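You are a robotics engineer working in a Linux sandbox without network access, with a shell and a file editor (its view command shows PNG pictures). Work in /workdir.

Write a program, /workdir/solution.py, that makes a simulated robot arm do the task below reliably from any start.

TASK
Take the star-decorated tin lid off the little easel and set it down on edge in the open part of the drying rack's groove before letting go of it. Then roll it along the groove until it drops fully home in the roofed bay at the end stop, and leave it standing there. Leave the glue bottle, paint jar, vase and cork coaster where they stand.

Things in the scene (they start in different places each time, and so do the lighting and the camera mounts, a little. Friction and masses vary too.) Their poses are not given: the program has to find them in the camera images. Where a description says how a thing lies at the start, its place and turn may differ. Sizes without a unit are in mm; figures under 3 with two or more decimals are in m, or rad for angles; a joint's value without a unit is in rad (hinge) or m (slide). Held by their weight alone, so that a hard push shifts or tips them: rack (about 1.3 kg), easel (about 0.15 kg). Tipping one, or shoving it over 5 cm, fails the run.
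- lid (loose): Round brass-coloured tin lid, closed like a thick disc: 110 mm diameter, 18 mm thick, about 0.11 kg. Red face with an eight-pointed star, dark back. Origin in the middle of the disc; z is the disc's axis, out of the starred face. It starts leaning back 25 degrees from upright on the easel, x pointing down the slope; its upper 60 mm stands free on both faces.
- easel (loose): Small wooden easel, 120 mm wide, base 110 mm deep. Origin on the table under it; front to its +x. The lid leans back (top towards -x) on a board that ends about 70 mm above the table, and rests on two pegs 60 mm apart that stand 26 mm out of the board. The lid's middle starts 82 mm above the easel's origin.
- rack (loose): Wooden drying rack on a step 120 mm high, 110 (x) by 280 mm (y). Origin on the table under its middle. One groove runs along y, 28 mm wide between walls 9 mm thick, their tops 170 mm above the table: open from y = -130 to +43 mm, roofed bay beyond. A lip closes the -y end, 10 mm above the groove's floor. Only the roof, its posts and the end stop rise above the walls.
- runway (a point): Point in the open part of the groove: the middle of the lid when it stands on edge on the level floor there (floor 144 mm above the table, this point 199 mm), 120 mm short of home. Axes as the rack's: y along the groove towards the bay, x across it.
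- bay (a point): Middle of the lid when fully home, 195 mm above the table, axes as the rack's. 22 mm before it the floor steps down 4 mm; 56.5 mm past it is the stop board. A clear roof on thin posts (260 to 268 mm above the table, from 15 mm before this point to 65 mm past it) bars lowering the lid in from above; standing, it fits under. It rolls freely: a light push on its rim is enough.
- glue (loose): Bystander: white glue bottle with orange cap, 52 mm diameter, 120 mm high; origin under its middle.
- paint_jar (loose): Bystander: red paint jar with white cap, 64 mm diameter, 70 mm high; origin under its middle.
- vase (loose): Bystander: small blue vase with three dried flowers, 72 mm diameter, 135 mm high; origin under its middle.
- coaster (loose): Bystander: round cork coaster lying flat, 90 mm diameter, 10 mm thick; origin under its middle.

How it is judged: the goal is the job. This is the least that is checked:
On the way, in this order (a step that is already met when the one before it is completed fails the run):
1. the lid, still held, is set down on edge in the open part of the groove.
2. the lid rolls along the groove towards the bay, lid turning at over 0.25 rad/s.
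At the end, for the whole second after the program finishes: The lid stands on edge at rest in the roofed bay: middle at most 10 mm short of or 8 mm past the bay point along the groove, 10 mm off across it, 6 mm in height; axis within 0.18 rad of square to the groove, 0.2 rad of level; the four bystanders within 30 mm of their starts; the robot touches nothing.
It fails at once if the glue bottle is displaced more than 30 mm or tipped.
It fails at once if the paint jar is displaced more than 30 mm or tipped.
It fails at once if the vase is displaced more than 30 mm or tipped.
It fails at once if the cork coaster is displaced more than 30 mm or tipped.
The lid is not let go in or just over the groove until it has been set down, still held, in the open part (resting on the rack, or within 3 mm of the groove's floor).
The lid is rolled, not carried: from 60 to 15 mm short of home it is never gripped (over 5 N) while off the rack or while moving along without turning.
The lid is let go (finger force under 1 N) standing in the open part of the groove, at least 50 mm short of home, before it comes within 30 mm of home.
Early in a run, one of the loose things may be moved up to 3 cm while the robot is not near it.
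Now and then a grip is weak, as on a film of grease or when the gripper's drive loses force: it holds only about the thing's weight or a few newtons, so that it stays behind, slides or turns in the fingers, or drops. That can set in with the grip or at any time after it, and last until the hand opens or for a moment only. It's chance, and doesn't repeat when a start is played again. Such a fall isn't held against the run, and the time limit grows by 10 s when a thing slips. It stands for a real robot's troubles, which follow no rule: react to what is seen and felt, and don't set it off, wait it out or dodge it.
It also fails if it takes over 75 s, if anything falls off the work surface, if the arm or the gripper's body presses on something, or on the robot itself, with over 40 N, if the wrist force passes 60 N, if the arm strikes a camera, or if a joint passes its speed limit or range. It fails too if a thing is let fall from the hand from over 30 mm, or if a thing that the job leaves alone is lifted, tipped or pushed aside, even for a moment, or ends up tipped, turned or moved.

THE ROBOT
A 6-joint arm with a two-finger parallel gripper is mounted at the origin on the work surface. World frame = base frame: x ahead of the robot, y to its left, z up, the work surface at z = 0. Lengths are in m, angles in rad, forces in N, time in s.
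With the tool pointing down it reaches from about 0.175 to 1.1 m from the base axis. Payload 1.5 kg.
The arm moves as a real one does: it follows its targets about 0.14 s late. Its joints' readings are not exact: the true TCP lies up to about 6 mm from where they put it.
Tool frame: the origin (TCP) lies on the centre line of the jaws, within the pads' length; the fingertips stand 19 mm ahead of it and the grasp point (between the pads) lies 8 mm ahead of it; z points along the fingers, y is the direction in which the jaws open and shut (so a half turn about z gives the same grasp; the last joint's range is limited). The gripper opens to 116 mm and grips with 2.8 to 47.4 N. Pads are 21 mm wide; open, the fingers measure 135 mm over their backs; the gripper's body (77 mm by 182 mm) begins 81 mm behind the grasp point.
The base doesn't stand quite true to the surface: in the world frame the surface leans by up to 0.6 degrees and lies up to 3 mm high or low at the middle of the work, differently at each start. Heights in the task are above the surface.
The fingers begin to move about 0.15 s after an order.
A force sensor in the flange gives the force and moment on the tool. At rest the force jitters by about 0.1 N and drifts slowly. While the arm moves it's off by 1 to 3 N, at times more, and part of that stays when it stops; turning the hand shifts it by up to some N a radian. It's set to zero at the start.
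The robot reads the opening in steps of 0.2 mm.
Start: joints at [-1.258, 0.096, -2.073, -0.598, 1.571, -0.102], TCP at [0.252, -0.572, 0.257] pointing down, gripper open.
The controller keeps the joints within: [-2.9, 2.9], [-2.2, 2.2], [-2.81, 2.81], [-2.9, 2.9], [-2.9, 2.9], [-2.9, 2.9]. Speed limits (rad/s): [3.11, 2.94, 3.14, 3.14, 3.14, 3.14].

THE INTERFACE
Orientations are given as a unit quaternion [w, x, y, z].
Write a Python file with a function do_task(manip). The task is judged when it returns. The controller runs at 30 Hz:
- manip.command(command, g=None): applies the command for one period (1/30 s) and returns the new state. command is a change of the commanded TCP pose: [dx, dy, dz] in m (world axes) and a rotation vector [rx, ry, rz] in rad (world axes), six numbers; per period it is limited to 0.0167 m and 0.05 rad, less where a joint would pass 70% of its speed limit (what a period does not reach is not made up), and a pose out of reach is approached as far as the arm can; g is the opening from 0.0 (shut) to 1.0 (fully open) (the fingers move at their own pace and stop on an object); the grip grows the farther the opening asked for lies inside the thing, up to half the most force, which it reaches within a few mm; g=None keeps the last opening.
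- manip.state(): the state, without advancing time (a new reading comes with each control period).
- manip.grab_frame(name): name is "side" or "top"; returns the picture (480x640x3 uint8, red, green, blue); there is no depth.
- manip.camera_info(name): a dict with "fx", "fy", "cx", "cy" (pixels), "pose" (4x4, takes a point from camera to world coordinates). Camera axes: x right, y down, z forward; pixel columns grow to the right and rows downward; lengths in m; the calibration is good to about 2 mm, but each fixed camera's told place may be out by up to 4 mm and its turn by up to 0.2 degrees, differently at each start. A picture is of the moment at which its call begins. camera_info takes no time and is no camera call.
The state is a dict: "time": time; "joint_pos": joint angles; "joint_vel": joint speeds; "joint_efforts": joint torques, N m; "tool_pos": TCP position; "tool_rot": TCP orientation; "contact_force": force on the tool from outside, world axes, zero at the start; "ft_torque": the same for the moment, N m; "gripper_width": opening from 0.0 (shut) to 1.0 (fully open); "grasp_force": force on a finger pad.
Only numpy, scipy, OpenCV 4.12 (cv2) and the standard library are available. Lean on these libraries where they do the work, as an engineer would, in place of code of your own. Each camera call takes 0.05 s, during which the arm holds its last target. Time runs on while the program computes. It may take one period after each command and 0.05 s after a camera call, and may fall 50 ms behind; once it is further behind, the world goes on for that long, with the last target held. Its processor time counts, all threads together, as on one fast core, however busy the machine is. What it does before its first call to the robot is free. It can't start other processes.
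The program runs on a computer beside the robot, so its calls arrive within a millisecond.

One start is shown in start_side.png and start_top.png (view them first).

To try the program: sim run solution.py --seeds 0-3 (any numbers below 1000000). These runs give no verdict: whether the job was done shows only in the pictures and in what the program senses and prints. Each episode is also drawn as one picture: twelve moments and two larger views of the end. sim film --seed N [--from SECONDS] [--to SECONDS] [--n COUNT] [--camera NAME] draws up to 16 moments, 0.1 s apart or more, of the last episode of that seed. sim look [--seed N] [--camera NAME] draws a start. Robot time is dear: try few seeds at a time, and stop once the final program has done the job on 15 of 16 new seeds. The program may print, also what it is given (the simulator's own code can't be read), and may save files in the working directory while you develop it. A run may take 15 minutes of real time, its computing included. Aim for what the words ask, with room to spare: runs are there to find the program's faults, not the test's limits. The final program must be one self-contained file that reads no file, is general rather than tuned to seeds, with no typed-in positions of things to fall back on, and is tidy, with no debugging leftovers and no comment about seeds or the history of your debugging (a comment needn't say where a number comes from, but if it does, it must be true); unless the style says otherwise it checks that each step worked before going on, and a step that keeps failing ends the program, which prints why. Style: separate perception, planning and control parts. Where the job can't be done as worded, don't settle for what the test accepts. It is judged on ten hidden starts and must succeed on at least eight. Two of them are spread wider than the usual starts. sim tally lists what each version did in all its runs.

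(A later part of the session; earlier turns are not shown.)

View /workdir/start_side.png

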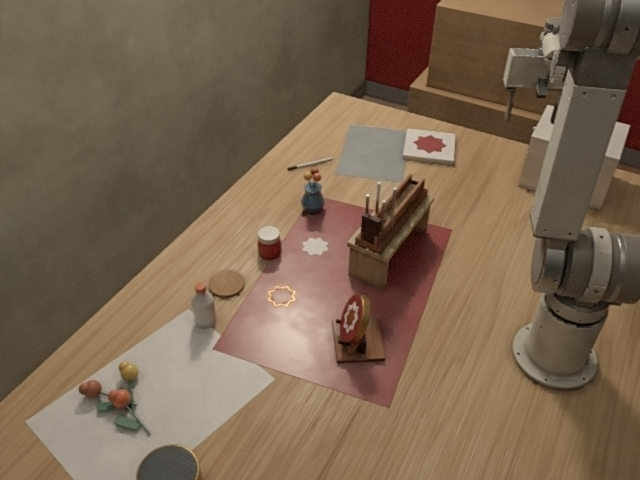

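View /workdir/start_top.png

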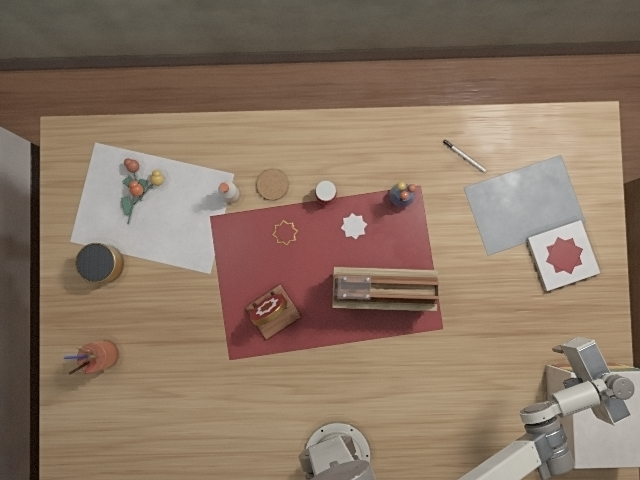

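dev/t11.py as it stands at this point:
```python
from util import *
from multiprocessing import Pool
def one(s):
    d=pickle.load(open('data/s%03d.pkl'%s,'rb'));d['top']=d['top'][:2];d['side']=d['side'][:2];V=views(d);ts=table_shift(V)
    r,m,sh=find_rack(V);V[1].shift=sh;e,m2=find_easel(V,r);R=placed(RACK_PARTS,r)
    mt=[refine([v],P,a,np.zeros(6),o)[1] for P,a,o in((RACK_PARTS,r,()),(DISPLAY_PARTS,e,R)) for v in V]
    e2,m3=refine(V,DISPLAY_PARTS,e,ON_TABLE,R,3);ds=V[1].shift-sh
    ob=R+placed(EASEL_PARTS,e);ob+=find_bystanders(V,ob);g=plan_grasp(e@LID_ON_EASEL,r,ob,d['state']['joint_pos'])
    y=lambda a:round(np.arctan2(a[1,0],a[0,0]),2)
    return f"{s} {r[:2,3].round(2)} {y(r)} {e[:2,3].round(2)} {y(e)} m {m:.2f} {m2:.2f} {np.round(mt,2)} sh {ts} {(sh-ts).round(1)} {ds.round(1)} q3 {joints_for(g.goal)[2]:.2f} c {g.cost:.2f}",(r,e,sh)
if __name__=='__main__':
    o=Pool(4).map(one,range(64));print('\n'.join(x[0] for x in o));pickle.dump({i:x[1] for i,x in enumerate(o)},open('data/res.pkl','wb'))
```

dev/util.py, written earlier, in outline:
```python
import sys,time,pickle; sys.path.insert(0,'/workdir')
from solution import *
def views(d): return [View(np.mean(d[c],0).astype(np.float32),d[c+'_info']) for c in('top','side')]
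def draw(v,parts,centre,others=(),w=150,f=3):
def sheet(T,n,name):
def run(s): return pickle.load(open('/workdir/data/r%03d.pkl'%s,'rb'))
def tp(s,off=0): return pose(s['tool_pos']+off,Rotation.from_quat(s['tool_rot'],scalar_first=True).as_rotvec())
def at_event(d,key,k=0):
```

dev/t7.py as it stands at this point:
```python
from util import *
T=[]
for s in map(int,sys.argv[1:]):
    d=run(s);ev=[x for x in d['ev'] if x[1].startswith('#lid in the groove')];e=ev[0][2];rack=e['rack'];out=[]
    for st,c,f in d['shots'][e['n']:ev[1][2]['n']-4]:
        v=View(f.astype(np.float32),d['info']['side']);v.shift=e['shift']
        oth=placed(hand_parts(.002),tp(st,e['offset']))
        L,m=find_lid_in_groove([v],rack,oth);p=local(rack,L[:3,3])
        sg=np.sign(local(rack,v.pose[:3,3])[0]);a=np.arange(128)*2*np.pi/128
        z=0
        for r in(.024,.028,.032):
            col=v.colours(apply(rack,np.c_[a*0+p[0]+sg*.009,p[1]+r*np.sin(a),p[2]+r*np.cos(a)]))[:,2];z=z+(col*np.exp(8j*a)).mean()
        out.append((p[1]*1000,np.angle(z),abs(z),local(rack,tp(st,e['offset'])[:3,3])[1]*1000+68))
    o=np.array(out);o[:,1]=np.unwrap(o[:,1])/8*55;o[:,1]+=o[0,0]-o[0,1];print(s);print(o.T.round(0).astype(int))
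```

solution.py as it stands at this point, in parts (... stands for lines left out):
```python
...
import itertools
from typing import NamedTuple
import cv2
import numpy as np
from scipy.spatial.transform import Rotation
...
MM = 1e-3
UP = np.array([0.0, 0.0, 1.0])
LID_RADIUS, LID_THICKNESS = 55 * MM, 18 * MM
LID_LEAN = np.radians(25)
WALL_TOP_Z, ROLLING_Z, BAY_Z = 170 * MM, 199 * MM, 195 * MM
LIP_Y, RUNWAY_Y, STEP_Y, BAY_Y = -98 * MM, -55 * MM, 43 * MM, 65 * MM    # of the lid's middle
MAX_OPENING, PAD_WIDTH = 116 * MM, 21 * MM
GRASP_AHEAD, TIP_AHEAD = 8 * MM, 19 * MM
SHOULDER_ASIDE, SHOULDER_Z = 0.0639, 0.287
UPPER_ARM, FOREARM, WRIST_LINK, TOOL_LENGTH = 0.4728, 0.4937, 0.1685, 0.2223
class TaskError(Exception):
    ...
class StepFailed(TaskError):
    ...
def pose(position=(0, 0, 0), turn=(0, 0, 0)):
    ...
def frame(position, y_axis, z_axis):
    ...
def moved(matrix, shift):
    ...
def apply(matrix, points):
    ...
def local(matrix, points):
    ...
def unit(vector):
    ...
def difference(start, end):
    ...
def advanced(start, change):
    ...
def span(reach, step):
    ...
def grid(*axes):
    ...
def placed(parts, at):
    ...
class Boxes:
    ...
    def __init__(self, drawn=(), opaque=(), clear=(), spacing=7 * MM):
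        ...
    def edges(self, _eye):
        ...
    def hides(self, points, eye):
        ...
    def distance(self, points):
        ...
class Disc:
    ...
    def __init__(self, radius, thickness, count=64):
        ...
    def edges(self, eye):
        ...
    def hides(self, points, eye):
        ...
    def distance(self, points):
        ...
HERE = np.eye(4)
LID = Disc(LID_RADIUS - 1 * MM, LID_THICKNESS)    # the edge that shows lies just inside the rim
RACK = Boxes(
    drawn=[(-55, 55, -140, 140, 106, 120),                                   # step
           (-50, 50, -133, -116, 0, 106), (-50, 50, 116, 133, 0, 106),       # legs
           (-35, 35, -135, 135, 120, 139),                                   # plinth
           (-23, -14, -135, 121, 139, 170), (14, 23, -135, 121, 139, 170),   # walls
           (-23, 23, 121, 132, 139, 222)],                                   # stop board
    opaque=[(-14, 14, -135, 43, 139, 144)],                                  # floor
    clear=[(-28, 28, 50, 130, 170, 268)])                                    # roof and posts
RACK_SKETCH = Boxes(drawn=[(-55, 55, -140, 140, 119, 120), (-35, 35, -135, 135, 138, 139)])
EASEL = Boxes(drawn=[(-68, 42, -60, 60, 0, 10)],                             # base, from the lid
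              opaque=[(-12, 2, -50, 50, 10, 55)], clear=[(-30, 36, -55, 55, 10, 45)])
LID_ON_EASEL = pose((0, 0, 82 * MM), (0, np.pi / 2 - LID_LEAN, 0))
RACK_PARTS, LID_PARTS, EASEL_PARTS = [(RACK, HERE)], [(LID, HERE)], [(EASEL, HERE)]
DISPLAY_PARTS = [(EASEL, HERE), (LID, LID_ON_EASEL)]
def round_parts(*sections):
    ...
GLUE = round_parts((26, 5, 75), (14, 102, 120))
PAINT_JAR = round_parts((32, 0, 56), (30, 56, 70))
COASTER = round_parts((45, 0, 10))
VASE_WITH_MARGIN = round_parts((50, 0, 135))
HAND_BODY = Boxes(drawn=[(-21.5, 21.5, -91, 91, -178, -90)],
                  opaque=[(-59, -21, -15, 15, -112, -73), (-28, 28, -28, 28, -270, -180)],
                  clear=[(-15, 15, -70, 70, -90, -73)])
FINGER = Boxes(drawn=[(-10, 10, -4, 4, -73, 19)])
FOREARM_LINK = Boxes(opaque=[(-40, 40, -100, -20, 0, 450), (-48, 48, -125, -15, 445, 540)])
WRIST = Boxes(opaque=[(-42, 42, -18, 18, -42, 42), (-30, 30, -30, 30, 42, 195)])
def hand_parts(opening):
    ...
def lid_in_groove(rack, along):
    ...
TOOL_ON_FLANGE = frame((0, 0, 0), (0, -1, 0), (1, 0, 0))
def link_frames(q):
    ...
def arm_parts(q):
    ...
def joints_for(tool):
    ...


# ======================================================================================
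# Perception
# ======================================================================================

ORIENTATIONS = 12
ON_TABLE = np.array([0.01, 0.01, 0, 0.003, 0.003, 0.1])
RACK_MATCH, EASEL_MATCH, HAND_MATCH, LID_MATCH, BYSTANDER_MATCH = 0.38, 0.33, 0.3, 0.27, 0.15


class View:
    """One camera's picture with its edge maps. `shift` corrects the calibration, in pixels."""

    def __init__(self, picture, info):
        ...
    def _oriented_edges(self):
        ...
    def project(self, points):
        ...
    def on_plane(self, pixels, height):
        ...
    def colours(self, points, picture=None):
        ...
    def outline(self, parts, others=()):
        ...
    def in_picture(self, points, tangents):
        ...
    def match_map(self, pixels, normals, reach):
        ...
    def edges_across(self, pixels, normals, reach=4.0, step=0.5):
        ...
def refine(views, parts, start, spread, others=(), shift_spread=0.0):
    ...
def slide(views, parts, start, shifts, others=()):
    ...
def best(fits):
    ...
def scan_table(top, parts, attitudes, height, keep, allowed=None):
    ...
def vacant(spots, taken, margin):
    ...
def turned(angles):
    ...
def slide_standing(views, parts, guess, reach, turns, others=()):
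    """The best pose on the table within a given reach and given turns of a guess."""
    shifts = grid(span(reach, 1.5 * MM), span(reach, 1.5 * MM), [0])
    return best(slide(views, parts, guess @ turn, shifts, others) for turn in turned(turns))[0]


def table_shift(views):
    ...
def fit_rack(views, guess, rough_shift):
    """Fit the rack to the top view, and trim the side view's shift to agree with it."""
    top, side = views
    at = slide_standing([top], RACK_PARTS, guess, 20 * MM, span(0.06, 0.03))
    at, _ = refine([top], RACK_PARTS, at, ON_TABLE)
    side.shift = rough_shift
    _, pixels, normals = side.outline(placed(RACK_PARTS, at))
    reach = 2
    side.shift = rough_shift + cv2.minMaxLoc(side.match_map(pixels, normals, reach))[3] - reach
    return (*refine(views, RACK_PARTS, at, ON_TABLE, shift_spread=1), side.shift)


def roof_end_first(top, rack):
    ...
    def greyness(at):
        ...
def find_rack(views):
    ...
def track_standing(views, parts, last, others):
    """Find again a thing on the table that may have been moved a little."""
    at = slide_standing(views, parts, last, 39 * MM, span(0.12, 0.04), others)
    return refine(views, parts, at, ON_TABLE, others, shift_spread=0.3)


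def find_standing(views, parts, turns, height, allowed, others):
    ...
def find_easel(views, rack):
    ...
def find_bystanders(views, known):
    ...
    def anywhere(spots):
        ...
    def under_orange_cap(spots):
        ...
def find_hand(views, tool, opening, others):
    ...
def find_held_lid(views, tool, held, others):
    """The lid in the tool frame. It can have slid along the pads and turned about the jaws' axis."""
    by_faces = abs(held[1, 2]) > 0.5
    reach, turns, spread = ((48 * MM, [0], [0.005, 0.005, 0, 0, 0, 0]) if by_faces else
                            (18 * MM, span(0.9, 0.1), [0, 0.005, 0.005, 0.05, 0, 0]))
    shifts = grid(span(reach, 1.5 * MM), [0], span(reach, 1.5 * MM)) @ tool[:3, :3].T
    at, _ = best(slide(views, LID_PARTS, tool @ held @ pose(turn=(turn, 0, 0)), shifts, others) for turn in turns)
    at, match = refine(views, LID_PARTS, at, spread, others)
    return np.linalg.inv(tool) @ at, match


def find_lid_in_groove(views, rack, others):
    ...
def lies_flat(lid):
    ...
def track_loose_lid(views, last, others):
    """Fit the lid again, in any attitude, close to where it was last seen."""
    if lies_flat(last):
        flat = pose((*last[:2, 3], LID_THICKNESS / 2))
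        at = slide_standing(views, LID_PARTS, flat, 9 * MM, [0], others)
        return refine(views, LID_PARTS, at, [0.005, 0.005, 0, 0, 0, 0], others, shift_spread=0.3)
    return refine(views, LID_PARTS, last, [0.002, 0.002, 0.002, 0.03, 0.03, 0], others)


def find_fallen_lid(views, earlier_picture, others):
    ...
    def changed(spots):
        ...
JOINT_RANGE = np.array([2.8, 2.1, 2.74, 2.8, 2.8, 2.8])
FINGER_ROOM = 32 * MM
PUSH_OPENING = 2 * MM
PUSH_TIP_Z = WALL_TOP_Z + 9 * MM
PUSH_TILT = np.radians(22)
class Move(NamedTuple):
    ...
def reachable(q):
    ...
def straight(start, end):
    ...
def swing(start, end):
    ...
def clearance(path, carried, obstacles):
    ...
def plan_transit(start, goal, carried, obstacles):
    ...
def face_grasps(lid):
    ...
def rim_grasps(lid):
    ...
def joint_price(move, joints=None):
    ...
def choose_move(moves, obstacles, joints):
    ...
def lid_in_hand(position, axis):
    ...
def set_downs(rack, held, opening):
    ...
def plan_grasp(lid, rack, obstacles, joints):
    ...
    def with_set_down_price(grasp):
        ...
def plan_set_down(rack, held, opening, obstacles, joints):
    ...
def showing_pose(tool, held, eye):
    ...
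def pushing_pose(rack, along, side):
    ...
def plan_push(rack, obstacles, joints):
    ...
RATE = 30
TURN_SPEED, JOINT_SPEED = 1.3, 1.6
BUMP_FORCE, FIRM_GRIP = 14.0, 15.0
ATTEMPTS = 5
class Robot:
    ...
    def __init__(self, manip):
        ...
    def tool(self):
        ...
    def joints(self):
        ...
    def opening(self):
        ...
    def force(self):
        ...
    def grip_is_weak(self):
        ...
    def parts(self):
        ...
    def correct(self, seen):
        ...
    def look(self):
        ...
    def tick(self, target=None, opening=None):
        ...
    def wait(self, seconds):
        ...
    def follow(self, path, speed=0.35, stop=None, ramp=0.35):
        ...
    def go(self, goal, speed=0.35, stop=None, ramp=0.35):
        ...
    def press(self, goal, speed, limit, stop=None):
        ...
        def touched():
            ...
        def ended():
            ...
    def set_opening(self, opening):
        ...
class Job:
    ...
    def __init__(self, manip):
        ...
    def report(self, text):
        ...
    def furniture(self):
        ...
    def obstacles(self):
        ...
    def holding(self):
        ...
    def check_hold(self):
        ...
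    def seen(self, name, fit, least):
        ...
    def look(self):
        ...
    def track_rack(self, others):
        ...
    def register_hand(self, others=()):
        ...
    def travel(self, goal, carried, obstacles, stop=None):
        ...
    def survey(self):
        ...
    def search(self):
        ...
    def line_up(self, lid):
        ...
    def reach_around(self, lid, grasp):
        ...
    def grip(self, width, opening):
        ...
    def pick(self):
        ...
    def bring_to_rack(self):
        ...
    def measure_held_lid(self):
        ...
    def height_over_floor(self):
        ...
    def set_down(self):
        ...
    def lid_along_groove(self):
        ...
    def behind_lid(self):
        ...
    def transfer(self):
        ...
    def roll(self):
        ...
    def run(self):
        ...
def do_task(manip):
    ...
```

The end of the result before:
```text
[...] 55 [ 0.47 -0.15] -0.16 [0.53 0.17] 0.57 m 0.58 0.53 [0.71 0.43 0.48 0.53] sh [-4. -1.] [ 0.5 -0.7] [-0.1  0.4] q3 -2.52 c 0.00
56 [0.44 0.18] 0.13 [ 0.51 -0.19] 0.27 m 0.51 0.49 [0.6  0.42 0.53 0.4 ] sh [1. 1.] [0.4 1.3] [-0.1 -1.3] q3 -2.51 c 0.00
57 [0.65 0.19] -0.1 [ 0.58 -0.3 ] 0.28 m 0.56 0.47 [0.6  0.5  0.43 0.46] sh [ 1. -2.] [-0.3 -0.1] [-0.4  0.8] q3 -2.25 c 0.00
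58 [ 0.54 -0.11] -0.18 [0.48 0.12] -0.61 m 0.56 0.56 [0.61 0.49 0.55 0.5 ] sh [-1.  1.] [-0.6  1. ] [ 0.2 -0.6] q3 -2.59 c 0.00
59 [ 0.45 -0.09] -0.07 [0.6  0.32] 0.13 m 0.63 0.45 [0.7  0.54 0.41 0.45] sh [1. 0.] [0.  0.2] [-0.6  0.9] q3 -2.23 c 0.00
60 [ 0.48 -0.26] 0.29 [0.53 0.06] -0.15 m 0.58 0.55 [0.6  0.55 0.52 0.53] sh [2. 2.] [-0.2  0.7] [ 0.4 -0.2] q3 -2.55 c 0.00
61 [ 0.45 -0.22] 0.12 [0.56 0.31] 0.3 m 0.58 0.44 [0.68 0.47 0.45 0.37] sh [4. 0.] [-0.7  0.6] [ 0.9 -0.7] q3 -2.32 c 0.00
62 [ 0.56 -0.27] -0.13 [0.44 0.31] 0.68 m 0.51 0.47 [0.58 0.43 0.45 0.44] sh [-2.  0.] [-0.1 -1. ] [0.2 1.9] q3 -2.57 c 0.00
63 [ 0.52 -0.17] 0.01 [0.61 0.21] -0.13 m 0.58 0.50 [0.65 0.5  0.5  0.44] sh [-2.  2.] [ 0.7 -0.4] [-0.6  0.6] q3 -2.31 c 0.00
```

```bash
cd /workdir; python3 - <<'E'
s=open('/workdir/solution.py').read()
def sub(a,b):
    global s
    assert s.count(a)==1,a
    s=s.replace(a,b)
sub("ON_TABLE = np.array([0.01, 0.01, 0, 0.003, 0.003, 0.1])","ON_TABLE = np.array([0.01, 0.01, 0.001, 0.003, 0.003, 0.1])\nON_LEVEL_TABLE = ON_TABLE * [1, 1, 0, 1, 1, 1]")
sub("refine([top], RACK_PARTS, at, ON_TABLE)","refine([top], RACK_PARTS, at, ON_LEVEL_TABLE)")
sub("refine(views, RACK_PARTS, at, ON_TABLE, shift_spread=1)","refine(views, RACK_PARTS, at, ON_LEVEL_TABLE, shift_spread=1)")
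sub("shifts = grid(span(reach, 1.5 * MM), span(reach, 1.5 * MM), [0])\n    return best","shifts = grid(span(reach, 1.5 * MM), span(reach, 1.5 * MM), span(4 * MM * (len(views) - 1), 2 * MM))\n    return best")
sub("ON_TABLE, others, shift_spread=0.3)","ON_TABLE, others, shift_spread=0.1)")
sub("[0.005, 0.005, 0, 0, 0, 0], others, shift_spread=0.3)","[0.005, 0.005, 0.001, 0, 0, 0], others, shift_spread=0.1)")
sub("[0, 0.005, 0.005, 0.05, 0, 0]","[0.003, 0.005, 0.005, 0.05, 0, 0]")
open('/workdir/solution.py','w').write(s)
E
OMP_NUM_THREADS=1 python3 dev/t11.py | cut -d' ' -f1- | awk '{print}' | sed 's/.* m /m /' | sort -k3 | head -6
cat > dev/t12.py <<'E'
from util import *
import glob
rows=[]
for f in sorted(glob.glob('data/r0*.pkl')):
    d=pickle.load(open(f,'rb'));key='#lid in the groove' if any(x[1][0]=='#' for x in d['ev']) else 'lid'
    for k in range(len([x for x in d['ev'] if x[1].startswith(key)])):
        V,e,tool,rob=at_event(d,key,k);rack=e['rack'];oth=rob+placed(RACK_PARTS,rack)
        ys=np.arange(-.1,.07,.005)
        m=[refine(V,LID_PARTS,slide(V,LID_PARTS,lid_in_groove(rack,y),grid(span(.004,.002),[0],[0])@rack[:3,:3].T,oth)[0],[.0005,.0005,.002,.03,.03,0],oth)[1] for y in ys]
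        y=np.arange(-160,140,2)*MM;z=0
        print(f[-7:-4],k,round(ys[np.argmax(m)]*1000),'best %.2f home %.2f other %.2f'%(max(m),m[-1],max(np.array(m)[np.abs(ys-ys[np.argmax(m)])>.012])))
        g=grid(np.arange(-30,30,.5),np.arange(-160,140,.5),[225])*MM
        rows.append(V[0].colours(apply(rack,g)).reshape(120,600,3)[...,::-1].astype(np.uint8))
sheet(rows,3,'t12.png')
E
OMP_NUM_THREADS=1 python3 dev/t12.py
```

View /workdir/pics/t12.png

```text
m 0.59 0.42 [0.59 0.56 0.4  0.4 ] sh [-2. -1.] [0.  1.2] [ 0.4 -0.1] q3 -2.62 c 0.00
m 0.48 0.45 [0.5  0.44 0.41 0.44] sh [4. 0.] [ 0.1 -1.1] [ 1.2 -0.1] q3 -2.29 c 0.00
m 0.55 0.45 [0.62 0.47 0.39 0.48] sh [0. 1.] [0.3 0.2] [-0.   0.4] q3 -2.47 c 0.00
m 0.58 0.45 [0.64 0.51 0.44 0.38] sh [3. 0.] [-0.3  0.5] [-0.2  0.2] q3 -2.56 c 0.17
m 0.57 0.45 [0.65 0.48 0.38 0.47] sh [0. 2.] [0.5 1.2] [-0.7 -0.3] q3 -2.17 c 0.00
m 0.58 0.45 [0.68 0.47 0.47 0.38] sh [4. 0.] [-0.7  0.6] [ 0.9 -0.5] q3 -2.32 c 0.00
000 0 -60 best 0.48 home 0.19 other 0.31
000 1 65 best 0.43 home 0.43 other 0.28
001 0 -50 best 0.49 home 0.33 other 0.42
001 1 65 best 0.46 home 0.46 other 0.40
002 0 -55 best 0.47 home 0.15 other 0.34
002 1 65 best 0.51 home 0.51 other 0.35
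003 0 -50 best 0.42 home 0.23 other 0.38
003 1 65 best 0.42 home 0.42 other 0.39
004 0 -55 best 0.48 home 0.21 other 0.28
004 1 65 best 0.38 home 0.38 other 0.29
005 0 -55 best 0.46 home 0.21 other 0.43
005 1 65 best 0.49 home 0.49 other 0.38
006 0 -55 best 0.52 home 0.19 other 0.36
006 1 60 best 0.36 home 0.35 other 0.33
007 0 -55 best 0.48 home 0.19 other 0.33
007 1 65 best 0.52 home 0.52 other 0.35
008 0 -50 best 0.39 home 0.29 other 0.35
008 1 65 best 0.41 home 0.41 other 0.39
009 0 -50 best 0.42 home 0.25 other 0.41
009 1 65 best 0.43 home 0.43 other 0.42
010 0 -55 best 0.54 home 0.23 other 0.38
010 1 65 best 0.44 home 0.44 other 0.34
011 0 -55 best 0.40 home 0.22 other 0.26
011 1 -45 best 0.32 home 0.32 other 0.32
012 0 -55 best 0.53 home 0.19 other 0.36
012 1 65 best 0.54 home 0.54 other 0.36
013 0 -50 best 0.49 home 0.17 other 0.33
013 1 65 best 0.49 home 0.49 other 0.34
014 0 -50 best 0.50 home 0.30 other 0.45
014 1 65 best 0.44 home 0.44 other 0.37
015 0 -55 best 0.51 home 0.24 other 0.35
015 1 65 best 0.53 home 0.53 other 0.35
016 0 20 best 0.24 home 0.16 other 0.23
019 0 -55 best 0.47 home 0.19 other 0.32
019 1 65 best 0.41 home 0.41 other 0.31
```

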